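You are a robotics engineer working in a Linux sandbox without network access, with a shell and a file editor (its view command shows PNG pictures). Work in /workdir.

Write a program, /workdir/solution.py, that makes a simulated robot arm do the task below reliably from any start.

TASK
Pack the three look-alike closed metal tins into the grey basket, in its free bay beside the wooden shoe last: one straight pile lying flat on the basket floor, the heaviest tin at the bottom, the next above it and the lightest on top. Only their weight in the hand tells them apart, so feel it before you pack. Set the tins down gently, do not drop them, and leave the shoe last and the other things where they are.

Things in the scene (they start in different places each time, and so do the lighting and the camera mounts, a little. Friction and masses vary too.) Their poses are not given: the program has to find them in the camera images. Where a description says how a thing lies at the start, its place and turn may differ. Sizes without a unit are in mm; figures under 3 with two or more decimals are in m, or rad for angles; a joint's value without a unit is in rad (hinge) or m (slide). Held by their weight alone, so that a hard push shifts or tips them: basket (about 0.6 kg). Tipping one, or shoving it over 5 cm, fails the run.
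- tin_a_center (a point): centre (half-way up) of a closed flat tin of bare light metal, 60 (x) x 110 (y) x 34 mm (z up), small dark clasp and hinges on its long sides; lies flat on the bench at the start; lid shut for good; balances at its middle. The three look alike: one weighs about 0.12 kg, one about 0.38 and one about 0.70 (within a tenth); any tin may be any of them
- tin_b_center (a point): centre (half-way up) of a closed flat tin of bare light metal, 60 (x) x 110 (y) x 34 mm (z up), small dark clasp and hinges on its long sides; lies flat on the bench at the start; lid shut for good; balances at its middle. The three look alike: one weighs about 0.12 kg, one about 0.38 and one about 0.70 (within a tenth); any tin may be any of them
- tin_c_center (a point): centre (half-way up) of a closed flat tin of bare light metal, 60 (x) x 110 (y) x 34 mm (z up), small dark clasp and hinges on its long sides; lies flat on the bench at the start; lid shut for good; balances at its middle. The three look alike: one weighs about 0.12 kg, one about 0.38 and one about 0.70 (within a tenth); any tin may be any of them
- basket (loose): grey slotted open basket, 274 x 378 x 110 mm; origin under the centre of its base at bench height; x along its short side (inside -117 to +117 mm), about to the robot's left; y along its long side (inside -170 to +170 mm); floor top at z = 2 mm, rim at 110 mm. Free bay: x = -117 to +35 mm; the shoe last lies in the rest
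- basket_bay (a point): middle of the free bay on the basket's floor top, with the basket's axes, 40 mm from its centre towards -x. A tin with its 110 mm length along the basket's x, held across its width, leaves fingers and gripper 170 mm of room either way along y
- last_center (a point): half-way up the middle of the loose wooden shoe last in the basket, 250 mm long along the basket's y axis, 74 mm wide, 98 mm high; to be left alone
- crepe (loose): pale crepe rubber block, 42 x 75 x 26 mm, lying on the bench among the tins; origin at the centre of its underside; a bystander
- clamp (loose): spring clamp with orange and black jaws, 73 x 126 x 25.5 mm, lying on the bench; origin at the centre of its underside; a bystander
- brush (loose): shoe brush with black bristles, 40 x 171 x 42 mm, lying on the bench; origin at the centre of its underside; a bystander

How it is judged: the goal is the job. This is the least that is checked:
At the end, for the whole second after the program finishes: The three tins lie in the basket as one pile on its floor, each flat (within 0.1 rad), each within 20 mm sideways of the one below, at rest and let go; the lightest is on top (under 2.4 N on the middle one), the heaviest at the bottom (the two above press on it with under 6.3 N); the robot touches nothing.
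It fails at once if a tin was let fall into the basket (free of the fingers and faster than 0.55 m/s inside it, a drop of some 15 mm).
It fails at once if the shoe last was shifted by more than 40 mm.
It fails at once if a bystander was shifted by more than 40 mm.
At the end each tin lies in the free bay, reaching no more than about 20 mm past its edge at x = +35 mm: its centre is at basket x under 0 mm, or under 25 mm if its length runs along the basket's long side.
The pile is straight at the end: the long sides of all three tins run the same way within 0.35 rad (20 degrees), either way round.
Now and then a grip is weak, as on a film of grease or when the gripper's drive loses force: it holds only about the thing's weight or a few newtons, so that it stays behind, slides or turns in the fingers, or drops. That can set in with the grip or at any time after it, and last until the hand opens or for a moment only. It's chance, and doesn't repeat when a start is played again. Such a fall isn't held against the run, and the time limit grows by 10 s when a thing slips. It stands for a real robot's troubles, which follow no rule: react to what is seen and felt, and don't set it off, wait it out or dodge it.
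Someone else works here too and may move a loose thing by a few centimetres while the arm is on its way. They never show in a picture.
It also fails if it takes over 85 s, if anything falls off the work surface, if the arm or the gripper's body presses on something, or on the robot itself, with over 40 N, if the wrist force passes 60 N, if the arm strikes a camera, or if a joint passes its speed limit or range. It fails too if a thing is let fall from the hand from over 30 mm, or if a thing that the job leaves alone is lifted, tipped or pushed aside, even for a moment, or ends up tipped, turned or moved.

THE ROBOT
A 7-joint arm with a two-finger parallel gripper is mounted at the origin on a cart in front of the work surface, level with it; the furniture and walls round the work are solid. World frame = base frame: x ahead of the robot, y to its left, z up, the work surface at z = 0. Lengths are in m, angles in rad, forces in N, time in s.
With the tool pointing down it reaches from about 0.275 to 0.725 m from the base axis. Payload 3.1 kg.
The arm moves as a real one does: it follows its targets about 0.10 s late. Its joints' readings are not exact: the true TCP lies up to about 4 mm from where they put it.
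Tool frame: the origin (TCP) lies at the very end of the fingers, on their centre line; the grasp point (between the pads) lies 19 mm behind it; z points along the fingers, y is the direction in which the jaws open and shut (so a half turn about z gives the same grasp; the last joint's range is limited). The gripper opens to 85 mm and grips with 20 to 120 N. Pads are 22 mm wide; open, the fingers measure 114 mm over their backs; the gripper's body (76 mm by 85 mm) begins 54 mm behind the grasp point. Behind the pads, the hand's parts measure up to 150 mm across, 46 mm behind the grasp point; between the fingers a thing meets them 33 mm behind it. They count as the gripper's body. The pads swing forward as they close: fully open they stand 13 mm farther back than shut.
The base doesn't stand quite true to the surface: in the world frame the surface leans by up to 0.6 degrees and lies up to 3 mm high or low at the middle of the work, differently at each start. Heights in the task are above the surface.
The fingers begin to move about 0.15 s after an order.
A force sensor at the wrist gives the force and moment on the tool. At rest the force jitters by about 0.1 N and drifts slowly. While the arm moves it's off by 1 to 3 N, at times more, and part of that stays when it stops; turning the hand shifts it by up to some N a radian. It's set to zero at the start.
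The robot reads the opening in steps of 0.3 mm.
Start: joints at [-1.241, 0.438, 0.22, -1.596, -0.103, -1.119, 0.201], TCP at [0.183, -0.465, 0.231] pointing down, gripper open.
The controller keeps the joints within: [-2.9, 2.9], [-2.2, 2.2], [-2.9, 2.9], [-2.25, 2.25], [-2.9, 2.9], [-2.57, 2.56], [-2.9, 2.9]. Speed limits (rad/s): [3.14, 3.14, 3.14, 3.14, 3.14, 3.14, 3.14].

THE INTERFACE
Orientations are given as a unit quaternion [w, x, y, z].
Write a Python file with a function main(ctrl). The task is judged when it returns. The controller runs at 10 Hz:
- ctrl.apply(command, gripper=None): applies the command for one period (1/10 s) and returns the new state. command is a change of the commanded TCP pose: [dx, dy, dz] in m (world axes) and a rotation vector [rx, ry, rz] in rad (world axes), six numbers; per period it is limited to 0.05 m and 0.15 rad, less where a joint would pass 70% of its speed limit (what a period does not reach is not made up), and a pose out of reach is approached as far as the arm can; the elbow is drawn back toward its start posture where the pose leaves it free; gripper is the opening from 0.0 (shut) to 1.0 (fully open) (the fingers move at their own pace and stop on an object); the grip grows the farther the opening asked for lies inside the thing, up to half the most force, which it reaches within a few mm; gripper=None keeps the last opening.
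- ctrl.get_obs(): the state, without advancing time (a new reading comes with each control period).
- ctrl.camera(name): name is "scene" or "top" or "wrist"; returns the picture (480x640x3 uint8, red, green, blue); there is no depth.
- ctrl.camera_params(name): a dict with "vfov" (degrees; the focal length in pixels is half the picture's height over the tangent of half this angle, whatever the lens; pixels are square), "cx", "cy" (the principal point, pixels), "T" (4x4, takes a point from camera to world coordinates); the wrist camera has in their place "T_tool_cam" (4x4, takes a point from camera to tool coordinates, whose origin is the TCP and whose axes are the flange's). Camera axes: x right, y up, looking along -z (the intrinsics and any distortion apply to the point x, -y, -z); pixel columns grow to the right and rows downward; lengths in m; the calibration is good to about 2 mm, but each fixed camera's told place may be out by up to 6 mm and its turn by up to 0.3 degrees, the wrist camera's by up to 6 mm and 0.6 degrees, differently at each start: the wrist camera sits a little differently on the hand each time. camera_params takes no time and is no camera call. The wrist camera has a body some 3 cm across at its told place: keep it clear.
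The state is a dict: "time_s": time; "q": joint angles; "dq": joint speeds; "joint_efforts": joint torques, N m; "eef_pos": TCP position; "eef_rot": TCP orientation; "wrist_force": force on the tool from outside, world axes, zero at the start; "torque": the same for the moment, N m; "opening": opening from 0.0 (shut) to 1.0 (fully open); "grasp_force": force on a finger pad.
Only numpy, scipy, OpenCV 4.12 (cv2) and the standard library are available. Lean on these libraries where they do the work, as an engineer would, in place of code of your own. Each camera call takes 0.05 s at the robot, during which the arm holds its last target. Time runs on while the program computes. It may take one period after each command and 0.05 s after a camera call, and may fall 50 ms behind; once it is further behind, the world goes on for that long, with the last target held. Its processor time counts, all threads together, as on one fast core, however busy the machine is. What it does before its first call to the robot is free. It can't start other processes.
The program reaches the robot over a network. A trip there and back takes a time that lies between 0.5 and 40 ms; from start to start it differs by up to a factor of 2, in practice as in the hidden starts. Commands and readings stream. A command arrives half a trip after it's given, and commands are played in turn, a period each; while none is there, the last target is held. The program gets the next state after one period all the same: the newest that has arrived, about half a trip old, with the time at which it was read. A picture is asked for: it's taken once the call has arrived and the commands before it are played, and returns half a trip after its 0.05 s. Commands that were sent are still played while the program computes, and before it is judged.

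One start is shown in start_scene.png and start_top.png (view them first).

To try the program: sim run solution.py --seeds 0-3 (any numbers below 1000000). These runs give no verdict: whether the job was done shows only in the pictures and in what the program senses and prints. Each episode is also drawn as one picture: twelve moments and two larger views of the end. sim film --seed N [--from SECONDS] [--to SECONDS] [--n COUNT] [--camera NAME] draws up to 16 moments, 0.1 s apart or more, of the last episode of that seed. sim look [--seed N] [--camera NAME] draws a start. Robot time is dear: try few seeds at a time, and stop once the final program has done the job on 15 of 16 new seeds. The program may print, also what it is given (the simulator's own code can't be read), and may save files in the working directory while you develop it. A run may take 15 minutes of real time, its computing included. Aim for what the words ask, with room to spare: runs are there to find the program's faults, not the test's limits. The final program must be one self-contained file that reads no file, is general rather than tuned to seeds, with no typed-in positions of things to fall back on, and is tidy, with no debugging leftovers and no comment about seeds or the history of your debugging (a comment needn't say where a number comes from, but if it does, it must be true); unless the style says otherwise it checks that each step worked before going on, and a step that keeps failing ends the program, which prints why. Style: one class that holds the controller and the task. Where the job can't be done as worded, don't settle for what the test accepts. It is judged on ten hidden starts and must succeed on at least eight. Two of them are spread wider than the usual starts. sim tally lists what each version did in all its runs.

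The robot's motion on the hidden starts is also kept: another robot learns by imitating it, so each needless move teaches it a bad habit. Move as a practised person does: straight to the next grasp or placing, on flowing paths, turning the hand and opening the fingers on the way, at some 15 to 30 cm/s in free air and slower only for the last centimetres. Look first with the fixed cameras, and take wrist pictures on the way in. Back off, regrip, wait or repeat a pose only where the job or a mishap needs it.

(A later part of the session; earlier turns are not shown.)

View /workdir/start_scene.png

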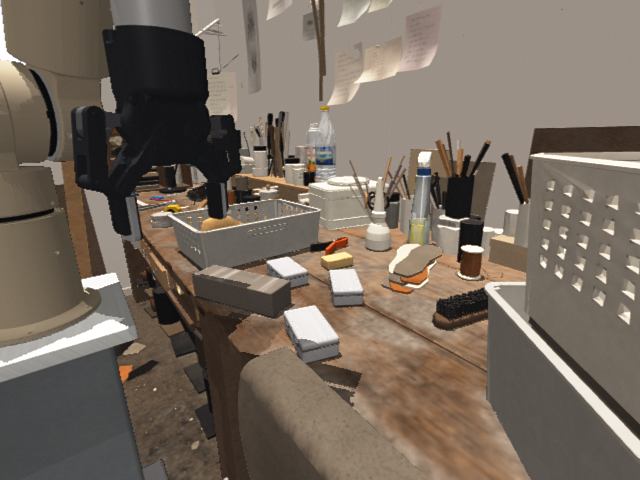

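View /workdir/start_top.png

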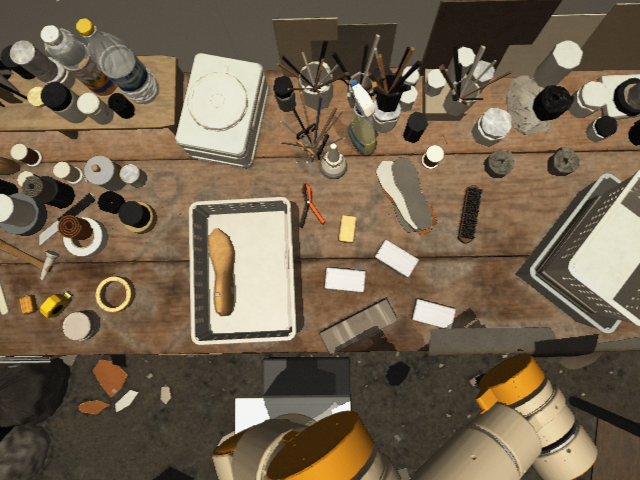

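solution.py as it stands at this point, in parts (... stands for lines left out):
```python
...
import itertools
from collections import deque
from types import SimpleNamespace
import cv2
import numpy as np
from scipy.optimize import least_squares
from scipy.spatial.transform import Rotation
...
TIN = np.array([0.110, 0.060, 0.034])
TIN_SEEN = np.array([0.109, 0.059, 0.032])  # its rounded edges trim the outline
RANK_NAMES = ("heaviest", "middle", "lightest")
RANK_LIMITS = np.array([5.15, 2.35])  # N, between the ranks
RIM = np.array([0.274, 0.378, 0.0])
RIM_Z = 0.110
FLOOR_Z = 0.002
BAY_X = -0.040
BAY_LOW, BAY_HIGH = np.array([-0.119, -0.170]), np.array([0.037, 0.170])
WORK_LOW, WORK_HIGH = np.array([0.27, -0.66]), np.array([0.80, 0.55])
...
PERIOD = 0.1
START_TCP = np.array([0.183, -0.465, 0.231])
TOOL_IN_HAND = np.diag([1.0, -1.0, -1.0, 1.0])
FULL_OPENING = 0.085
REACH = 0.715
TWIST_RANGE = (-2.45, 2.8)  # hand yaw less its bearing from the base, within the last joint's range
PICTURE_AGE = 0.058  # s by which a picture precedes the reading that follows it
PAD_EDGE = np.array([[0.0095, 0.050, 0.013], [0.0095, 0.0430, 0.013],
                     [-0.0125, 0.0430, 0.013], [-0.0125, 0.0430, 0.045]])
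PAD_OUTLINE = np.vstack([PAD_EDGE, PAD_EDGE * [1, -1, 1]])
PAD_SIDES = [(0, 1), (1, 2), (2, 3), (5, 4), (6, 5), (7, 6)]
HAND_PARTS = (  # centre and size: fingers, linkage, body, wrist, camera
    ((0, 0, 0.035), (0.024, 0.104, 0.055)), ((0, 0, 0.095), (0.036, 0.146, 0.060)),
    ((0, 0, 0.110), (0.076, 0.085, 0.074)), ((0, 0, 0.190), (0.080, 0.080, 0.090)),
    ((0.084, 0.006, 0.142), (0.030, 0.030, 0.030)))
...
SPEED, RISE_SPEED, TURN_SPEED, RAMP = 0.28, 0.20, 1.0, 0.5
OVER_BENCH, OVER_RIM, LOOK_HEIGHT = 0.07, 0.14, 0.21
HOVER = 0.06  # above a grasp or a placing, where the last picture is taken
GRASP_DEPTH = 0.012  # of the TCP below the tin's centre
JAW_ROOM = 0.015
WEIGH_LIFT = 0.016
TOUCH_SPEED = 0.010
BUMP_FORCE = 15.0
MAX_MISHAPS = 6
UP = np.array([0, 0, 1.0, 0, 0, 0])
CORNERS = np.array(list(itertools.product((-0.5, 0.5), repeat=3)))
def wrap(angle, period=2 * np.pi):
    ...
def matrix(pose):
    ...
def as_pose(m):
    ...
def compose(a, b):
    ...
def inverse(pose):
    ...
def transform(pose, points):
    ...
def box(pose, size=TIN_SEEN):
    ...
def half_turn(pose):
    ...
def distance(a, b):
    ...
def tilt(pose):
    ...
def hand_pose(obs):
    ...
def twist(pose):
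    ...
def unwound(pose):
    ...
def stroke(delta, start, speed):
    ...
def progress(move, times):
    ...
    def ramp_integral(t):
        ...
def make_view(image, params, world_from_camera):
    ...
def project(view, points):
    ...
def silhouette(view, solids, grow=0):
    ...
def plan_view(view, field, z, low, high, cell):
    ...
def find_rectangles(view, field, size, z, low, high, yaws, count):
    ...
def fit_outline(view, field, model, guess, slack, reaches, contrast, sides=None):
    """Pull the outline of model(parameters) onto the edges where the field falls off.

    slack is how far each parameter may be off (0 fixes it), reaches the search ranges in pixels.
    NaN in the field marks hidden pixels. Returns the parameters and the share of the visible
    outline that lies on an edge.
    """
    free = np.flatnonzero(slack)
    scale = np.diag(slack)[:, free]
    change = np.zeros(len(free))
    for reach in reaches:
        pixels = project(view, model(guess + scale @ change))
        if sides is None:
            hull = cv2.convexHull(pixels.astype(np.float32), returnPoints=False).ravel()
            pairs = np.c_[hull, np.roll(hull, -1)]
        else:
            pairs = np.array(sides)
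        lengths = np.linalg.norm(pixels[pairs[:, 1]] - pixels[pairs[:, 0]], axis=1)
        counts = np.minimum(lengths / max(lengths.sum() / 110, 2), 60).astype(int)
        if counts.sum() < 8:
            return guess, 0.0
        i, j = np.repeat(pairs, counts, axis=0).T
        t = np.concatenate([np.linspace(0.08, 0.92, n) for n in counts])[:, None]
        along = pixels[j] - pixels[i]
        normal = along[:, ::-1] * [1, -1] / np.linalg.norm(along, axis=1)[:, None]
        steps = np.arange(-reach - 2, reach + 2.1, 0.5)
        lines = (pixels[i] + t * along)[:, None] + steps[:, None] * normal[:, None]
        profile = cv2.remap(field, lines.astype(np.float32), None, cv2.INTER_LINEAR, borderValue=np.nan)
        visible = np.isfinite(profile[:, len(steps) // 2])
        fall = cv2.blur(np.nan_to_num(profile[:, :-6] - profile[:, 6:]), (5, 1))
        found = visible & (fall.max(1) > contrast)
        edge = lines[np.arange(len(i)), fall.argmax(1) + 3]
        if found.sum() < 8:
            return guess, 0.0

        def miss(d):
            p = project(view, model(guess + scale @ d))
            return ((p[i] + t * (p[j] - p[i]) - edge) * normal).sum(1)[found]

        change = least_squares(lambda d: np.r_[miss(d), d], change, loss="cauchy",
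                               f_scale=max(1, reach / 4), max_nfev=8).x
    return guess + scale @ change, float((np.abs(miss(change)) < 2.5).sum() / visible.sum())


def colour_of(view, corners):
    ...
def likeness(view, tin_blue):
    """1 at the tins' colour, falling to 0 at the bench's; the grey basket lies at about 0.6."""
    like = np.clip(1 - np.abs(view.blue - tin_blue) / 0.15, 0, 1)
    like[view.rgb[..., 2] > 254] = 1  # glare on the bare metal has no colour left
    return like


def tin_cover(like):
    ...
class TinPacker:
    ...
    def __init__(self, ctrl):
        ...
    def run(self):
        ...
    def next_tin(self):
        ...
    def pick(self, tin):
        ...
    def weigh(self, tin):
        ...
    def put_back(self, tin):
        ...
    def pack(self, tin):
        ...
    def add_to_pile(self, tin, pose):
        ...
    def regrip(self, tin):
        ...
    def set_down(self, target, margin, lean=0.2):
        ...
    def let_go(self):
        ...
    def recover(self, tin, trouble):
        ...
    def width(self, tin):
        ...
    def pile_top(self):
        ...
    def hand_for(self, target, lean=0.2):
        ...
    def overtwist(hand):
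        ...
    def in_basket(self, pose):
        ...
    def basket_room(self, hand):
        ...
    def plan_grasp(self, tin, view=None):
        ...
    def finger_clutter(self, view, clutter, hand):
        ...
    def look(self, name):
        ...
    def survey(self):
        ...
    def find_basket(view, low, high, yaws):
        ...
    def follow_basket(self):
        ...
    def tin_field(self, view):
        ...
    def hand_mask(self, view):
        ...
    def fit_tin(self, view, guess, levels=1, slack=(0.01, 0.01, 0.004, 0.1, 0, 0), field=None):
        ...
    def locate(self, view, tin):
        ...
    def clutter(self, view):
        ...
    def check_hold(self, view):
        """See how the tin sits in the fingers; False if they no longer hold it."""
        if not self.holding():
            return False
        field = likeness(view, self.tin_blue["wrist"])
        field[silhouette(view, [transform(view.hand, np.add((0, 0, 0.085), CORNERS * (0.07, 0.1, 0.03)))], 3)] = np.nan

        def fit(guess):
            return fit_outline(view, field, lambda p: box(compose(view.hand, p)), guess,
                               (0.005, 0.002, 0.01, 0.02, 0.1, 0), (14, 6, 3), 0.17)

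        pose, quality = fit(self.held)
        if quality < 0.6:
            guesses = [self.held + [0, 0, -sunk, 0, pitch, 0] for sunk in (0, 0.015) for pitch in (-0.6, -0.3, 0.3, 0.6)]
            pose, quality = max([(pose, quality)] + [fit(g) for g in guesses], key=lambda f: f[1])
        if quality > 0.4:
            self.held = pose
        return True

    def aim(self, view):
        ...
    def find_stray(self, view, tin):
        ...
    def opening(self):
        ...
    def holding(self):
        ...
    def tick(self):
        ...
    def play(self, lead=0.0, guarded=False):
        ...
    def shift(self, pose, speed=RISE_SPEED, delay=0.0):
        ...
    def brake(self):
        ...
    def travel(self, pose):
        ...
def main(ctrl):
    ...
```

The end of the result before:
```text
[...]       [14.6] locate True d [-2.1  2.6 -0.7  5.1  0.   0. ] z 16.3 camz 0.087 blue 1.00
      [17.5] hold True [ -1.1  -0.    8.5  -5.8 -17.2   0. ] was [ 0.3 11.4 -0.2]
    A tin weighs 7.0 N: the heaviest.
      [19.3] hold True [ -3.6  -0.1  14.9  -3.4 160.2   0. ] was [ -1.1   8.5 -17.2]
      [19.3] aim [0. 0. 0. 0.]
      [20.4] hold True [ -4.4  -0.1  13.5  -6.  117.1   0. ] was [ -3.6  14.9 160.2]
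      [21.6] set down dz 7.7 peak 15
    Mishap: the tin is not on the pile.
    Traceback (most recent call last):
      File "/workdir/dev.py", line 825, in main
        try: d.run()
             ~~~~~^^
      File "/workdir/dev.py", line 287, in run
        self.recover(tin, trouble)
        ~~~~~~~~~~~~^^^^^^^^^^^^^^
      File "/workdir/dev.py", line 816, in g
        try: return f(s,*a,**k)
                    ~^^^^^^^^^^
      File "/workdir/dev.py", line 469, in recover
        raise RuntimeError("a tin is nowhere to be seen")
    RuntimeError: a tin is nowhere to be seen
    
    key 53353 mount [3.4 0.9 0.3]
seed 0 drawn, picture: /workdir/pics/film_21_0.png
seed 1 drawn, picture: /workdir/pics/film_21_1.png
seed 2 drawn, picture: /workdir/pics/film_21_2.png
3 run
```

```bash
cd /workdir; cat > rv.py <<'E'
import pickle,sys,importlib
from solution import *
import solution as S
np.set_printoptions(precision=1,suppress=True,linewidth=200)
def load(k): return pickle.load(open(f'data/r_{k}.pkl','rb'))
def view(p):
    v=make_view(p['im'],dict(vfov=60,cx=0,cy=0),np.eye(4)); v.projection=p['P']; v.hand=p['hand']; v.name=p['n']; return v
def packer(p):
    s=TinPacker.__new__(TinPacker); s.obs=p['obs']; s.held=p['held']; s.pile=list(p['pile']); s.basket=p['basket']; s.tin_blue=dict(p['tin_blue']); s.jaws=p['jaws']
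    s.tins=[SimpleNamespace(pose=t,home=t,rank=None) for t in p['tins']]; s.goal=s.command=hand_pose(p['obs']); return s
def draw(im,v,c,col):
    cv2.polylines(im,[cv2.convexHull(project(v,c).round().astype(np.int32))],True,col,1)
def sheet(ims,name,w=4,size=(480,360)):
    t=[cv2.resize(i,size,interpolation=cv2.INTER_AREA) for i in ims]; t+=[t[0]*0]*(-len(t)%w)
    cv2.imwrite(f'pics/{name}.png',np.vstack([np.hstack(t[i:i+w]) for i in range(0,len(t),w)])[...,::-1])
def trace(log,a,b):
    for o in log:
        if a<=o['time_s']<=b: print('%5.2f %-8s'%(o['time_s'],o['tag']),o['cmd'][:3]*1e3,'e',(o['eef_pos']-o['cmd'][:3])*1e3,'F',o['wrist_force'],'T',o['torque']*100,'op %.1f/%.0f gf %.0f'%(o['opening']*85,o['jaws']*1e3,o['grasp_force']))
if __name__=='__main__':
    log,pics=load(sys.argv[1]); a,b=map(float,sys.argv[2:4]); ims=[]
    for k,p in enumerate(pics):
        if a<=p['t']<=b:
            v=view(p); im=p['im'].copy(); n=pics[min(k+1,len(pics)-1)]
            for t in n['tins']: draw(im,v,box(t),(255,0,0))
            for t in n['pile']: draw(im,v,box(t),(255,255,0))
            if n['held'] is not None and p['held'] is not None and p['n']=='wrist': draw(im,v,box(compose(v.hand,n['held'])),(0,255,0))
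            ims.append(cv2.putText(im,'%d %.1f %s'%(k,p['t'],p['tag']),(5,25),0,.9,(255,0,255),2))
    sheet(ims[:20],'a')
    if len(sys.argv)>4: trace(log,a,b)
E
cat > t6.py <<'E'
from rv import *
ims=[]
for key,ts in ((95805,(4.7,23.8,31.5,32.1)),(34884,(28.4,30.7,31.5,33.7)),(53353,(17.5,19.3,20.4,22.3))):
    log,pics=load(key); a=[];b=[]
    for t in ts:
        p=min([p for p in pics if p['n']=='wrist'],key=lambda p:abs(p['t']-t)); s=packer(p); v=view(p); im=p['im'].copy()
        if s.held is not None: s.check_hold(v); draw(im,v,box(compose(v.hand,s.held)),(0,255,0))
        a.append(im); b.append(cv2.cvtColor((likeness(v,s.tin_blue['wrist'])*255).astype(np.uint8),cv2.COLOR_GRAY2RGB))
    ims+=a+b
sheet(ims,'a')
trace(load(95805)[0],28,34); print(); trace(load(34884)[0],25,34)
E
python3 t6.py
```

View /workdir/pics/a.png

```text
28.12 pick     [485.5 -65.5  67.2] e [0.3 0.8 7.2] F [-0.9  0.6  0. ] T [3.9 6.7 2.4] op 74.9/75 gf 0
28.22 pick     [486.4 -65.3  65.8] e [ 0.3 -2.   5.2] F [-0.4  0.1 -0.1] T [-3.2  0.8 -0. ] op 74.9/75 gf 0
28.32 pick     [486.7 -65.2  63.3] e [-1.6 -2.2  3.9] F [-0.5  0.3  0.1] T [ 0.7  1.9 -0.6] op 74.9/75 gf 0
28.42 pick     [486.7 -65.2  57.3] e [-1.8 -1.2  6.6] F [-1.   0.2  0.9] T [1.7 2.7 1.4] op 74.9/75 gf 0
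28.52 pick     [486.7 -65.2  47.8] e [-1.3 -0.6 10.6] F [-1.  -0.5  0.3] T [ 0.5  3.2 -1.4] op 74.9/75 gf 0
28.62 pick     [486.7 -65.2  36.2] e [-0.5 -0.5 13.2] F [-0.2  0.1  0. ] T [ 2.3  2.3 -0.4] op 74.9/75 gf 0
28.72 pick     [486.7 -65.2  24.4] e [ 0.  -0.4 13.4] F [0.1 0.6 0. ] T [1.5 0.6 0.7] op 74.9/75 gf 0
28.82 pick     [486.7 -65.2  14.5] e [-0.  -0.3 11.3] F [-0.2 -0.8 -0.6] T [ 1.8  1.  -0.2] op 74.9/75 gf 0
28.92 pick     [486.7 -65.2   7.9] e [-0.7 -0.2  7.4] F [ 0.1 -0.1 -0.5] T [ 0.9 -1.5  0.4] op 74.9/75 gf 0
29.02 pick     [486.7 -65.2   4.9] e [-1.5 -0.2  3.3] F [0.4 0.4 0.3] T [ 0.8 -0.4 -0.5] op 74.9/75 gf 0
29.12 pick     [486.7 -65.2   4.3] e [-2.1 -0.4  0.6] F [ 0.3  0.1 -0.2] T [0.5 1.  0.5] op 74.9/75 gf 0
29.22 pick     [486.7 -65.2   4.3] e [-1.2 -1.   0.2] F [ 0.1 -0.3 -0.4] T [2.4 1.  0.2] op 74.9/75 gf 0
29.32 pick     [486.7 -65.2   4.3] e [-0.1 -1.1  0.7] F [-0.1  0.   0.2] T [ 0.3 -1.1 -0.4] op 74.9/75 gf 0
29.42 pick     [486.7 -65.2   4.3] e [ 0.  -0.8  0.9] F [0.  0.  0.3] T [1.1 1.1 1. ] op 74.9/46 gf 0
29.52 pick     [486.7 -65.2   4.3] e [-0.2 -0.7  0.5] F [-0.4  0.4 -0.2] T [-0.3  1.4 -0.9] op 72.6/46 gf 0
29.62 pick     [486.7 -65.2   4.3] e [-0.2 -0.6  0.5] F [-6.   9.4 64.7] T [207.8  26.   -4.1] op 59.1/46 gf 50
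29.72 pick     [486.7 -65.2   4.3] e [ 0.9 -0.5  0.8] F [ 2.7  0.3 -1.3] T [  3.3 -30.1   1.1] op 58.9/46 gf 67
29.89 pack     [486.7 -65.2   5. ] e [ 0.5 -0.6  0.1] F [0.1 0.8 5.8] T [ 9.4 14.5  0.8] op 58.9/46 gf 68
29.99 pack     [486.7 -65.2   9.2] e [ 0.5 -0.5 -4.1] F [ 0.2 -0.1  2.4] T [-12.6   5.6   1.3] op 58.9/46 gf 67
30.09 pack     [486.7 -65.2  19.2] e [ -2.1   0.1 -13.6] F [-0.1  0.3 -2.7] T [5.1 1.  0.4] op 58.9/46 gf 67
30.19 pack     [486.7 -65.2  35. ] e [ -3.8  -1.  -20.1] F [-0.3 -0.7 -2. ] T [-1.   0.4 -0.2] op 58.9/46 gf 66
30.29 pack     [486.7 -65.1  54.3] e [ -1.9  -0.  -22.4] F [ 0.7  0.4 -1.5] T [ 1.9 -1.7  0.2] op 59.6/46 gf 12
30.39 pack     [487.3 -62.3  74.3] e [ -1.6  -1.6 -23.1] F [ 0.5  0.2 -1.8] T [ 2.1  1.4 -0.8] op 58.6/46 gf 71
30.49 pack     [489.3 -52.7  94.3] e [ -3.1  -9.4 -22.8] F [-0.2  1.2 -1.4] T [6.5 2.7 0.7] op 58.6/46 gf 71
30.59 pack     [493.  -34.9 114.3] e [ -5.8 -22.9 -22.6] F [ 0.1 -2.4 -1.6] T [-15.8   6.6   1.6] op 58.6/46 gf 71
30.69 pack     [498.2 -10.3 133.2] e [ -7.1 -30.8 -21.6] F [-1.3 -0.4 -0.9] T [-5.8  3.9  0.7] op 58.6/46 gf 71
30.79 pack     [503.8  17.  147.8] e [ -7.1 -33.1 -17.3] F [-1.2  0.9 -0.2] T [-2.6  2.8  1.5] op 58.6/46 gf 71
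30.89 pack     [509.6  44.5 156.5] e [ -6.5 -32.3 -10.4] F [-0.9  0.2 -0.6] T [1.4 4.3 0.8] op 58.6/46 gf 71
30.99 pack     [515.3  71.9 159.7] e [ -6.4 -31.9  -3.6] F [-0.6  0.5 -0.7] T [ 1.2  5.1 -0.6] op 58.6/46 gf 71
31.09 pack     [521.   99.3 160. ] e [ -5.  -31.5   3.7] F [ 0.6 -0.5  0.3] T [ 1.3 -1.7 -0.8] op 58.6/46 gf 71
31.19 pack     [526.4 125.  160. ] e [ -5.5 -29.8   4.3] F [-0.2  0.2 -0.8] T [ 2.9 -0.  -0.3] op 58.6/46 gf 71
31.29 pack     [530.5 145.  160. ] e [ -5.4 -24.1   3.6] F [-0.4  2.  -2.3] T [ 5.3  0.6 -1.4] op 58.6/46 gf 71
31.39 pack     [533.  156.7 160. ] e [ -3.6 -15.1   3.4] F [-0.1  0.6 -0.9] T [ 8.6 -2.4  1.8] op 58.6/46 gf 71
31.64 set_down [533.8 160.6 160. ] e [-1.4 -5.1  2.4] F [-0.2 -0.7 -1.1] T [-8.   2.   0.3] op 58.6/46 gf 71
31.74 set_down [533.5 159.2 159. ] e [-0.3 -3.   2.9] F [ 0.1  0.2 -0.9] T [ 1.  -0.1 -0.6] op 58.6/46 gf 71
31.84 set_down [533.2 157.6 153.1] e [0.6 0.6 7.2] F [ 0.3 -0.2 -0.5] T [ 3.  -2.   0.9] op 58.6/46 gf 71
31.94 set_down [533.1 157.3 142. ] e [-0.1  3.6 12. ] F [ 0.9  0.9 -1.1] T [18.1 -9.5  1.1] op 58.6/46 gf 71
32.04 set_down [533.1 157.3 130.5] e [-0.1  2.7 13.9] F [ 0.9  1.1 -0.8] T [13.1 -7.7 -0.3] op 58.6/46 gf 71
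32.40 set_down [533.1 157.3 123.4] e [-1.1  0.   6. ] F [-0.7  0.  -1.6] T [ 9.2  6.4 -0.9] op 58.6/46 gf 71
32.50 set_down [533.2 157.3 120.1] e [1.6 0.7 7.3] F [ 1.   1.2 -0. ] T [14.6 -8.6  0.1] op 58.6/46 gf 71
32.60 set_down [533.2 157.3 116. ] e [-0.2 -1.9  5.6] F [-0.3 -1.  -1. ] T [ 5.7  1.2 -0.5] op 58.6/46 gf 71
32.70 set_down [533.3 157.3 109.7] e [-1.  -2.8  6.8] F [ 0.4 -0.1 -0.6] T [9.5 1.5 0.6] op 58.6/46 gf 71
32.80 set_down [533.3 157.4 102.2] e [-1.2 -1.5  7.3] F [-0.1 -0.3 -1.3] T [15.4 -1.  -0.2] op 58.6/46 gf 71
32.90 set_down [533.4 157.4  95.2] e [-0.5 -0.2  7.3] F [ 0.6 -0.2 -1.1] T [17.  -1.6  0.2] op 58.6/46 gf 71
33.00 set_down [533.4 157.4  90.1] e [-0.9  0.3  5.2] F [-0.  -0.2 -1.1] T [21.  -4.2  0.8] op 58.6/46 gf 71
33.10 set_down [533.5 157.4  87.3] e [-1.2  0.5  2.4] F [ 0.3  0.5 -1.1] T [25.3 -4.  -1.2] op 58.6/46 gf 71
33.20 set_down [533.5 157.4  85.6] e [0.1 0.2 2.9] F [-0.8  0.1 12.1] T [34.8 35.8  0.9] op 58.6/46 gf 73
33.30 set_down [533.5 157.4  88.4] e [ 1.3 -0.1 -0.2] F [-1.6  1.7 18.8] T [76.2 59.9  1.1] op 58.6/75 gf 74
33.40 set_down [533.5 157.4  88.4] e [ 1.  -0.8 -0.1] F [1.6 0.9 1.3] T [ 23.8 -13.6   3.5] op 61.2/75 gf 0
33.50 set_down [533.5 157.4  88.4] e [-0.2 -1.5 -0.8] F [ 0.1 -0.2  0.1] T [16.6 -0.2  0.2] op 74.1/75 gf 0
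33.60 pack     [533.5 157.4  89.1] e [-0.4  0.7 -2. ] F [ 0.4 -0.3 -0.8] T [20.8 -0.1 -0.3] op 74.9/75 gf 0
33.70 pack     [533.5 157.4  93.5] e [-0.7  1.8 -5.8] F [ 0.7  0.4 -0.1] T [23.1 -4.7  1.1] op 74.9/75 gf 0
33.80 pack     [533.5 157.4 103.7] e [ -1.1   0.7 -11.7] F [ 1.4 -0.3 -0.4] T [21.5 -6.4 -0.5] op 74.9/75 gf 0
33.90 pack     [533.5 157.4 119.5] e [ -2.5  -1.6 -18.1] F [ 0.7 -0.6 -0.7] T [20.6 -3.2  0.6] op 74.9/75 gf 0
34.00 pack     [533.5 157.4 138.3] e [ -1.8  -2.6 -21.1] F [ 0.7 -0.7  0.5] T [19.6 -5.1  0.6] op 74.9/75 gf 0

25.05 pick     [ 516.6 -179.1  105.8] e [-1.6 28.  25.9] F [-0.8  0.   0.8] T [ 1.4  3.2 -0.5] op 74.9/75 gf 0
25.15 pick     [ 516.5 -197.6   87.9] e [-2.6 20.5 24.7] F [ 0.7 -0.2  0.3] T [-5.2  0.2 -0.3] op 74.9/75 gf 0
25.25 pick     [ 516.5 -207.6   74.5] e [-4.4 10.  19.3] F [-0.3 -1.2 -0. ] T [-6.2  0.2 -1.8] op 74.9/75 gf 0
25.35 pick     [ 516.5 -210.6   67.3] e [-4.9  0.8 12. ] F [-0.7 -1.5 -0.5] T [-9.8  0.1 -0.6] op 74.9/75 gf 0
25.52 pick     [ 518.2 -211.1   65.1] e [-3.8  0.3  3. ] F [-0.9  0.3 -0.6] T [ 4.3  4.8 -0.4] op 74.9/75 gf 0
25.62 pick     [ 523.7 -212.3   64.6] e [-5.8  1.1  3.1] F [-1.2 -0.3  0.1] T [ 0.1  8.7 -0.3] op 74.9/75 gf 0
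25.73 pick     [ 525.7 -212.8   62.1] e [-0.4  0.9  4.2] F [ 0.6 -0.6  0.2] T [ 0.3 -6.9 -0.1] op 74.9/75 gf 0
25.82 pick     [ 525.7 -212.8   56.1] e [1.8 0.  7.3] F [ 0.5 -0.2  0.8] T [-0.7 -5.4 -2.3] op 74.9/75 gf 0
25.93 pick     [ 525.7 -212.8   46.6] e [ 0.2 -0.6 11.5] F [-0.7  0.4  0.6] T [ 2.4  8.4 -0.2] op 74.9/75 gf 0
26.02 pick     [ 525.7 -212.8   35. ] e [ 2.2 -1.5 14.7] F [ 0.  -0.1  0.7] T [-0.2  0.  -0.8] op 74.9/75 gf 0
26.12 pick     [ 525.7 -212.8   23.3] e [ 0.4 -0.7 13.8] F [-0.5  0.4 -0.1] T [ 2.9  3.8 -0.8] op 74.9/75 gf 0
26.23 pick     [ 525.7 -212.8   13.8] e [-0.5 -0.3 10.9] F [ 0.1 -0.2 -0.1] T [-0.  -0.1  0.7] op 74.9/75 gf 0
26.32 pick     [ 525.7 -212.8    7.6] e [-0.8 -0.3  7. ] F [ 0.2  0.2 -0.2] T [ 1.2  0.5 -0.2] op 74.9/75 gf 0
26.43 pick     [ 525.7 -212.8    5. ] e [-0.9 -0.2  3.1] F [-0.5 -0.3 -0.2] T [0.8 0.6 0.1] op 74.9/75 gf 0
26.52 pick     [ 525.7 -212.8    4.5] e [-0.6 -0.4  0.8] F [-0.5 -0.1 -0.2] T [0.5 1.6 0.2] op 74.9/75 gf 0
26.62 pick     [ 525.7 -212.8    4.5] e [-0.3 -0.6  0.5] F [-0.5 -0.1  0.4] T [ 0.1  0.9 -1.6] op 74.9/75 gf 0
26.73 pick     [ 525.7 -212.8    4.5] e [-0.5 -0.5  0.1] F [-0.6 -0.1  0.2] T [ 1.3  2.8 -0.2] op 74.9/75 gf 0
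26.82 pick     [ 525.7 -212.8    4.5] e [-0.7 -0.4 -0.2] F [-0.6 -0.2  0.3] T [1.2 2.2 0.1] op 74.9/46 gf 0
26.93 pick     [ 525.7 -212.8    4.5] e [-0.9 -0.3 -0.5] F [-0.5 -0.1  0.5] T [0.1 2.2 1. ] op 72.6/46 gf 0
27.02 pick     [ 525.7 -212.8    4.5] e [-1.  -0.3 -0.6] F [-0.5  9.3 62.8] T [210.4   7.3  -1.6] op 59.1/46 gf 51
27.12 pick     [ 525.7 -212.8    4.5] e [ 0.2 -0.6 -0.3] F [ 2.8 -0.9  6.6] T [ -0.6 -29.   -0.9] op 58.9/46 gf 68
27.23 weigh    [ 525.7 -212.8    4.7] e [-0.2 -0.6 -0.6] F [ 0.2  0.8 13.5] T [42.1 23.5 -2.6] op 58.9/46 gf 69
27.32 weigh    [ 525.7 -212.8    6. ] e [-0.2 -0.6 -1.9] F [-0.3  1.6 17.9] T [58.4 41.3 -2.9] op 58.9/46 gf 70
27.43 weigh    [ 525.7 -212.8    8.7] e [-0.2 -0.5 -4.5] F [ 0.7 -1.   2.9] T [-8.6 -2.3  1. ] op 58.9/46 gf 68
27.52 weigh    [ 525.7 -212.8   12.5] e [-0.6  0.3 -7.2] F [-0.3 -0.3 -1.5] T [ 1.8 -1.4 -0.3] op 58.9/46 gf 68
27.62 weigh    [ 525.7 -212.8   16.3] e [-0.7  0.1 -6.2] F [-0.2 -0.1 -1. ] T [1.8 1.3 0.5] op 58.9/46 gf 68
27.73 weigh    [ 525.7 -212.8   19.1] e [-0.  -0.4 -3.7] F [-0.4  0.2 -1.1] T [ 2.1  2.  -0.5] op 58.9/46 gf 68
27.82 weigh    [ 525.7 -212.8   20.3] e [ 0.3 -0.7 -1.3] F [-0.7 -0.  -0.4] T [ 1.1 -1.6 -0.2] op 58.9/46 gf 68
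27.93 weigh    [ 525.7 -212.8   20.5] e [-0.2 -0.5 -0.1] F [-0.6  0.  -0.9] T [ 2.2  0.8 -0.1] op 58.9/46 gf 68
28.02 weigh    [ 525.7 -212.8   20.5] e [-0.4 -0.5  0.1] F [-0.4  0.2 -1.3] T [ 0.3  1.5 -1.8] op 58.9/46 gf 68
28.12 weigh    [ 525.7 -212.8   20.5] e [-0.5 -0.4  0. ] F [-0.4 -0.1 -1.3] T [2.1 2.  0.7] op 58.9/46 gf 68
28.23 weigh    [ 525.7 -212.8   20.5] e [-0.5 -0.4  0.1] F [-0.3 -0.1 -1.1] T [ 1.7  1.5 -0.1] op 58.9/46 gf 68
28.32 weigh    [ 525.7 -212.8   20.5] e [-0.5 -0.4  0.2] F [-0.2 -0.2 -1.1] T [3.1 0.7 1.3] op 58.9/46 gf 68
28.58 pack     [ 525.7 -212.8   21.2] e [-0.5 -0.5 -0.4] F [-0.1 -0.2 -1.4] T [ 1.9  0.4 -0.6] op 58.9/46 gf 68
28.68 pack     [ 525.7 -212.8   25.4] e [-0.4 -0.3 -3.9] F [-0.3  0.3 -1.7] T [ 2.3 -0.9 -1.1] op 58.9/46 gf 68
28.78 pack     [ 525.7 -212.8   35.4] e [ -1.2  -0.2 -10.6] F [ 0.2  0.1 -1.5] T [ 1.   0.8 -0.8] op 58.9/46 gf 68
28.88 pack     [ 525.7 -211.9   51.2] e [ -1.9  -1.6 -17.2] F [ 0.3 -0.8 -1. ] T [ 1.7 -1.9 -1. ] op 58.9/46 gf 68
28.98 pack     [ 525.6 -206.    70.5] e [ -2.7  -7.  -21.4] F [-0.6 -0.5 -1.5] T [-2.1 -0.2 -1. ] op 58.9/46 gf 68
29.08 pack     [ 525.4 -192.    90.5] e [ -2.1 -18.  -21.9] F [-0.2 -1.  -1.9] T [ 1.1 -0.8  0.2] op 58.9/46 gf 68
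29.18 pack     [ 525.  -169.9  110.5] e [ -1.  -31.9 -20.4] F [-1.3 -1.5 -0.3] T [-15.1   0.2  -0.8] op 58.9/46 gf 68
29.28 pack     [ 524.6 -142.8  129.8] e [ -0.8 -37.9 -19.7] F [-1.1 -1.  -1.6] T [-4.8  1.5 -0.7] op 58.9/46 gf 68
29.38 pack     [ 524.2 -114.8  145.5] e [ -0.3 -39.  -15.8] F [-1.   0.5 -0.9] T [2.2 3.8 0.4] op 58.9/46 gf 68
29.48 pack     [523.8 -86.8 155.3] e [  0.7 -38.5  -8.8] F [-1.3 -0.3 -0.6] T [ 1.9  4.9 -0.8] op 58.9/46 gf 68
29.58 pack     [523.3 -58.8 159.4] e [  1.3 -38.4  -1.7] F [ 0.6 -0.5 -1. ] T [ 2.1  5.  -0.5] op 58.9/46 gf 68
29.68 pack     [522.9 -30.8 160. ] e [  1.5 -38.    2.7] F [-0.  -0.  -1.6] T [1.4 3.5 0.6] op 58.9/46 gf 68
29.78 pack     [522.5  -2.8 160. ] e [  0.3 -37.2   3.4] F [-1.5  0.2 -1.1] T [ 1.1  4.  -1.7] op 58.9/46 gf 68
29.88 pack     [522.1  25.2 160. ] e [ -1.1 -36.8   3. ] F [-0.1  0.  -1.1] T [2.2 3.4 0.7] op 58.9/46 gf 68
29.98 pack     [521.6  53.2 160. ] e [ -1.  -37.1   2.9] F [ 0.2  0.  -1.5] T [1.3 3.8 0.1] op 58.9/46 gf 68
30.08 pack     [521.2  81.2 160. ] e [ -0.3 -36.9   2.9] F [ 0.4 -0.1 -1.2] T [ 2.2 -0.3  0.9] op 58.9/46 gf 68
30.18 pack     [520.8 109.2 160. ] e [ -1. -37.   3.] F [-1.4  0.6 -1.7] T [ 1.9  4.1 -0.1] op 58.9/46 gf 68
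30.28 pack     [520.3 137.2 160. ] e [ -0.5 -37.3   5. ] F [-0.2 -0.4 -0.2] T [ 0.7  3.  -1.7] op 58.9/46 gf 68
30.38 pack     [519.9 164.6 160. ] e [  0.1 -36.7   5.5] F [-0.2  0.5 -0.7] T [ 2.7  3.  -0.8] op 58.9/46 gf 68
30.48 pack     [519.6 187.4 160. ] e [  0.1 -32.1   5.3] F [ 0.4  0.2 -0.9] T [6.1 3.2 0.2] op 58.9/46 gf 68
30.58 pack     [519.4 202.4 160. ] e [ -0.  -23.    5.2] F [ 0.5  0.6 -0.2] T [10.1  1.7  0.2] op 58.9/46 gf 68
31.04 set_down [519.3 209.8 160. ] e [-0.  -9.8  0.8] F [-0.4 -1.4 -1.2] T [-8.1  1.6  0.8] op 58.9/46 gf 68
31.14 set_down [519.3 214.3 159.1] e [ 0.  -8.7  1.7] F [-0.6 -0.8 -1.5] T [-0.4  2.4  1.5] op 58.9/46 gf 68
31.24 set_down [519.5 218.3 153.5] e [-0.2 -4.5  6.3] F [-0.6  0.3 -0.1] T [9.4 3.3 0.2] op 58.9/46 gf 68
31.34 set_down [519.5 220.1 142.3] e [-0.1 -0.1 12.5] F [-0.5  0.1  0.2] T [ 8.3  0.9 -1.7] op 58.9/46 gf 68
31.44 set_down [519.5 220.1 128.8] e [-2.1  2.8 15.1] F [-1.3  0.5  0.4] T [15.5 11.7 -0.8] op 58.9/46 gf 68
31.82 set_down [519.5 220.2 117.9] e [-0.2 -0.4 10. ] F [-0.9 -0.5 -0.1] T [ 8.   5.7 -0.8] op 58.9/46 gf 68
31.92 set_down [519.5 220.5 111.2] e [ 2.2  0.2 11.8] F [ 1.   0.5 -0. ] T [16.9 -6.6  1.2] op 58.9/46 gf 68
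32.02 set_down [519.4 221.2 106.3] e [ 0.5 -2.6  6.7] F [-0.6 -0.7 -1.7] T [ 7.3  3.9 -0.3] op 58.9/46 gf 68
32.12 set_down [519.4 222.2 100.2] e [-0.6  0.1  6.9] F [-0.3  0.2 -1.7] T [12.2  5.   0.5] op 58.9/46 gf 68
32.22 set_down [519.3 223.3  93.9] e [-0.8  1.6  7.9] F [-0.9 -0.  -0.8] T [11.9  3.8 -1.3] op 58.9/46 gf 68
32.32 set_down [519.3 224.1  89. ] e [-0.5  0.   6.7] F [-0.6 -0.3 -1.2] T [ 5.4  2.1 -0.3] op 58.9/46 gf 68
32.42 set_down [519.3 224.5  86.4] e [-0.7 -0.8  3.9] F [-0.5  0.3 -1.4] T [ 3.9  2.5 -0.6] op 58.9/46 gf 68
32.52 set_down [519.3 224.6  84.8] e [-0.5 -0.9  2.4] F [-0.2 -0.3 -1.2] T [1.7 1.4 0. ] op 58.9/46 gf 68
32.62 set_down [519.3 224.6  83.8] e [-0.4  0.1  1.7] F [-0.6  0.2 -1.2] T [3.2 2.7 0.4] op 58.9/46 gf 68
32.72 set_down [519.3 224.6  82.8] e [-0.2 -1.1  1.5] F [-0.4 -0.2 -0.7] T [-0.   1.2 -0.3] op 58.9/46 gf 68
32.82 set_down [519.3 224.6  81.8] e [-0.1 -2.5  1.2] F [-0.1  0.4 -1. ] T [ 1.5  1.6 -0.5] op 58.9/46 gf 68
32.92 set_down [519.3 224.6  80.8] e [-0.1 -3.5  1. ] F [ 0.1 -0.5 -0.7] T [-2.2  0.2  0.8] op 58.9/46 gf 68
33.02 set_down [519.3 224.6  79.8] e [-0.8 -2.7  0.8] F [-0.6 -0.1 -0.6] T [ 1.1  1.5 -0.1] op 58.9/46 gf 68
33.12 set_down [519.3 224.6  78.8] e [-1.5 -1.9  0.7] F [-0.7 -0.  -1.1] T [ 2.2  2.2 -0.7] op 58.9/46 gf 68
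33.22 set_down [519.3 224.6  77.8] e [-1.8 -1.5  0.6] F [-0.5 -0.1 -0.7] T [0.3 3.1 0.4] op 58.9/46 gf 68
33.32 set_down [519.3 224.6  76.8] e [-1.1 -0.9  1. ] F [-0.1 -0.2 -0.9] T [ 1.5  1.4 -0.5] op 58.9/46 gf 68
33.42 set_down [519.3 224.6  75.8] e [-0.8 -0.7  1.2] F [-0.4 -0.1 -1.1] T [ 1.9  1.7 -0.6] op 58.9/46 gf 68
33.52 set_down [519.3 224.6  74.8] e [-0.7 -0.6  1.3] F [-0.4 -0.1 -1. ] T [ 1.   2.  -1.6] op 58.9/46 gf 68
33.62 set_down [519.3 224.6  73.8] e [-0.6 -0.5  1.3] F [-0.3 -0.1 -0.8] T [ 1.1  2.3 -1.5] op 58.9/46 gf 68
```

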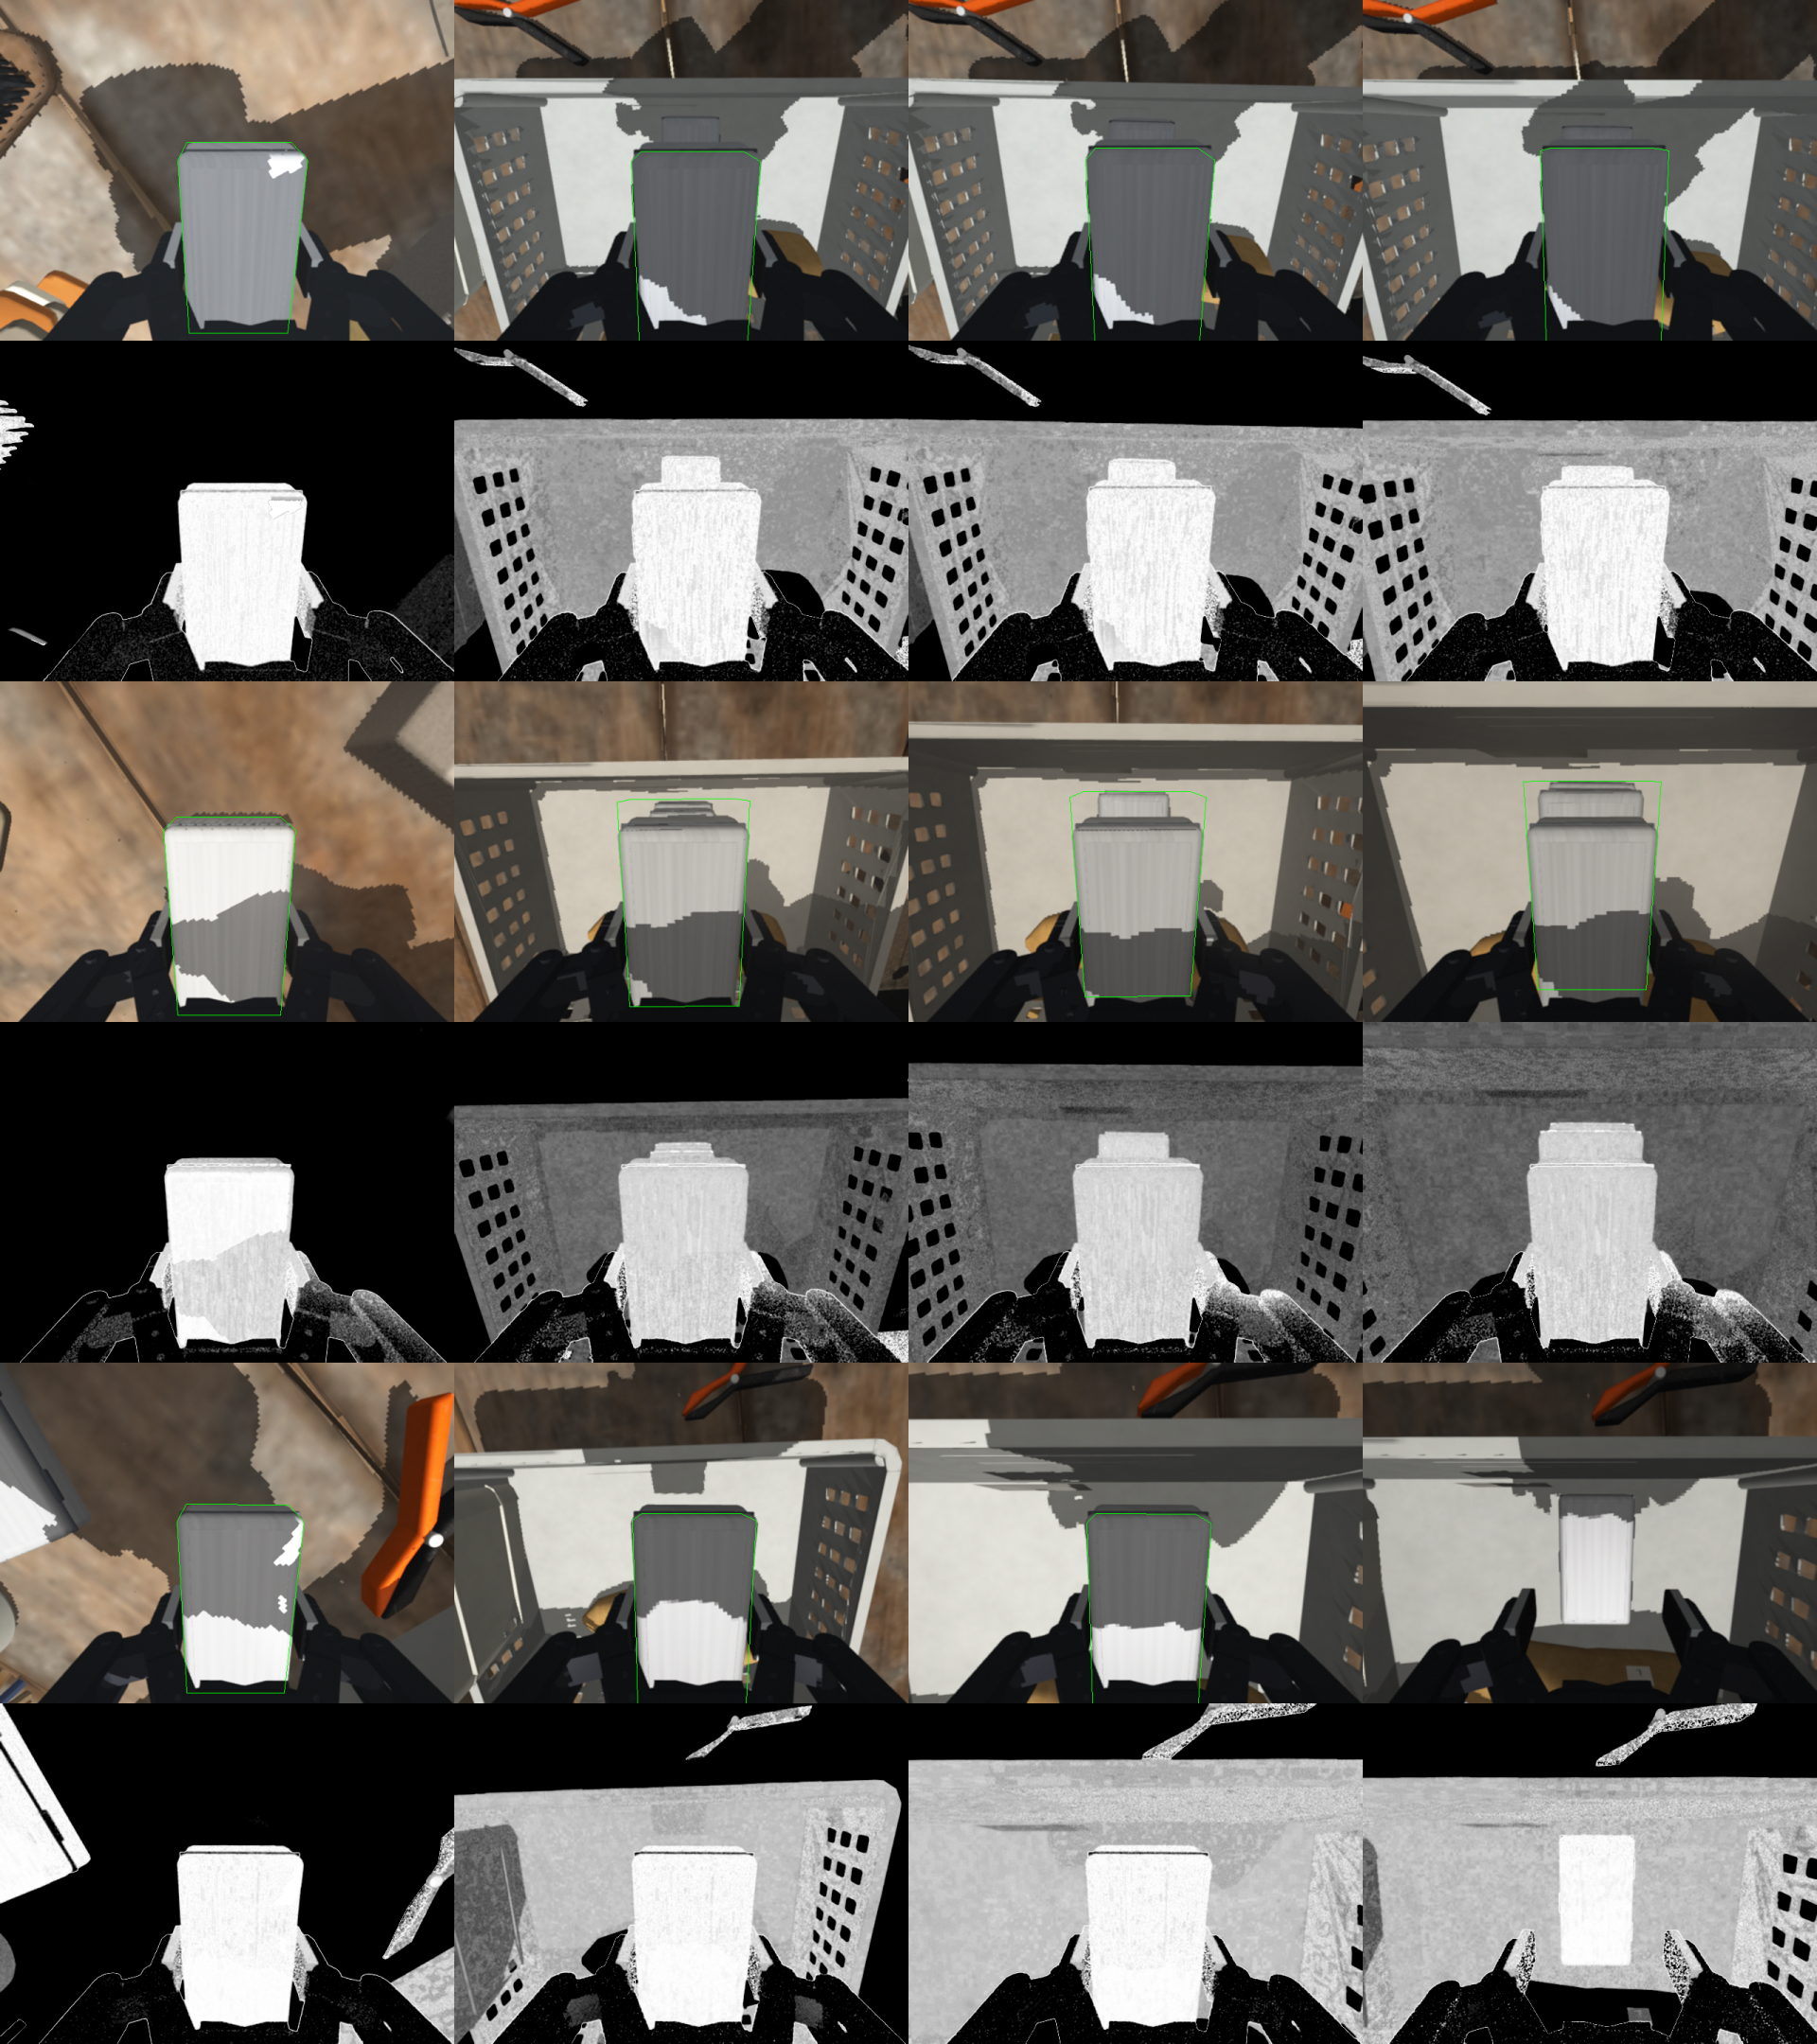

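```bash
cd /workdir; cat > ed.py <<'E'
import sys
def rep(*pairs):
    s=open('solution.py').read()
    for a,b in pairs:
        assert s.count(a)==1,(s.count(a),a)
        s=s.replace(a,b)
    open('solution.py','w').write(s)
def between(a,b,new):
    s=open('solution.py').read(); assert s.count(a)==1,a
    i=s.index(a); j=s.index(b,i)
    open('solution.py','w').write(s[:i]+new+s[j:])
E
cat > e1.py <<'E'
from ed import *
rep(('''        found = visible & (fall.max(1) > contrast)
        edge = lines[np.arange(len(i)), fall.argmax(1) + 3]
''','''        # Among clear edges the nearest wins, however strong the others are.
        peak = (fall == cv2.dilate(fall, np.ones((1, 9)))) & (fall > contrast)
        merit = peak * (np.minimum(fall / contrast, 1.6) - 0.3 * np.abs(steps[3:-3]) / reach)
        found = visible & peak.any(1)
        edge = lines[np.arange(len(i)), merit.argmax(1) + 3]
'''),
('''    like = np.clip(1 - np.abs(view.blue - tin_blue) / 0.15, 0, 1)
''','''    like = np.clip(1 - (tin_blue - view.blue) / 0.15, 0, 1)
'''))
between('''        field = likeness(view, self.tin_blue["wrist"])
        field[silh''','''        pose, quality = fit(self.held)''','''        field = likeness(view, self.tin_blue["wrist"])
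        field[int(project(view, transform(view.hand, np.zeros((1, 3))))[0, 1]):] = np.nan
        field[silhouette(view, [box(p) for p in self.pile], grow=4)] = np.nan

        def fit(guess):
            return fit_outline(view, field, lambda p: transform(view.hand, box(p)), guess,
                               (0.003, 0.002, 0.008, 0.02, 0.08, 0), (12, 4), 0.15)

''')
E
python3 e1.py; cat > t7.py <<'E'
from rv import *
import time
for key in sys.argv[1:]:
    log,pics=load(key); print(key)
    for k,p in enumerate(pics):
        if p['n']!='wrist' or p['held'] is None: continue
        s=packer(p); v=view(p); s.held=np.array([-.0005,0,.0115,0,0,0])
        Q=[]; f0=S.fit_outline
        def f(*a,**k):
            r=f0(*a,**k); Q.append(round(r[1],2)); return r
        S.fit_outline=f; t=time.time(); s.check_hold(v); t=time.time()-t
        d=(s.aim(v)-s.pile_top())[:4]*1e3 if p['tag']=='pack' else ''
        S.fit_outline=f0
        print(' ',k,'%.1f'%p['t'],p['tag'],s.held*1e3,Q,'%.3f'%t,d)
E
python3 t7.py 95805 34884 53353
```

```text
95805
  3 4.7 weigh [ -1.9   0.4   8.3  -1.1 -18.2   0. ] [0.9] 0.013 
  6 7.4 pack [ -2.    0.1   7.7   5.7 -13.7   0. ] [0.92, 0.0] 0.010 [0. 0. 0. 0.]
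  7 8.4 set_down [ -1.8   0.1   7.9   1.1 -24.7   0. ] [0.9] 0.011 
  10 15.8 weigh [ -0.3   0.7  10.2   2.9 -12.7   0. ] [0.9] 0.010 
  12 21.6 weigh [ -1.4   0.5   9.8   6.6 -16.5   0. ] [0.9] 0.011 
  15 23.8 pack [-1.2  0.7 10.   4.6 -6.4  0. ] [0.86, 1.0] 0.011 [1.6 0.2 0.  0. ]
  16 24.6 set_down [-1.2  0.7 10.5 -0.5  2.3  0. ] [0.85] 0.010 
  21 31.5 pack [ 0.1  0.6  8.9  4.9 -6.7  0. ] [0.83, 0.91] 0.010 [ 0.6 -0.3  0.   0. ]
  22 32.1 set_down [  0.    0.6   8.9   3.4 -16.3   0. ] [0.83] 0.011 
34884
  3 4.8 weigh [ 0.7  0.3 13.5 -0.1 58.7  0. ] [0.88] 0.012 
  6 8.1 pack [ 1.  -0.1 13.9  8.7 49.   0. ] [0.88, 0.0] 0.012 [0. 0. 0. 0.]
  7 9.1 set_down [ 1.2  0.  14.1  6.4 58.1  0. ] [0.88] 0.011 
  10 17.5 weigh [ -0.3   0.1   9.2   0.4 -25.6   0. ] [0.86] 0.011 
  13 19.8 pack [ 0.9 -0.1 12.1  7.3 40.3  0. ] [0.82, 1.0] 0.011 [ 0.5 -0.3  0.   0. ]
  14 20.9 set_down [-1.3  0.  12.4  4.  46.1  0. ] [0.78] 0.010 
  17 28.4 weigh [ 1.4  0.  11.7  2.9 30.4  0. ] [0.84] 0.011 
  20 30.7 pack [ 1.  -0.2 11.   9.1  3.   0. ] [0.78, 0.88] 0.011 [-0.9 -0.7  0.   0. ]
  21 31.5 set_down [  0.5  -0.1   9.8   6.9 -23.9   0. ] [0.83] 0.010 
  22 33.7 set_down [ 1.  -0.3 11.4 11.4 15.5  0. ] [0.84] 0.011 
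53353
  3 5.2 weigh [ -1.8  -0.    8.9  -4.8 -16.7   0. ] [0.9] 0.009 
  5 11.5 weigh [-1.9 -0.1  9.2 -4.3 -7.2  0. ] [0.92] 0.010 
  7 17.5 weigh [ -1.1  -0.1   8.3  -3.  -15.8   0. ] [0.86] 0.010 
  10 19.3 pack [-1.4 -0.1  8.4 -3.3 -8.5  0. ] [0.9, 0.0] 0.010 [0. 0. 0. 0.]
  11 20.4 set_down [-1.  -0.2  8.1 -1.9 -9.6  0. ] [0.83] 0.010
```

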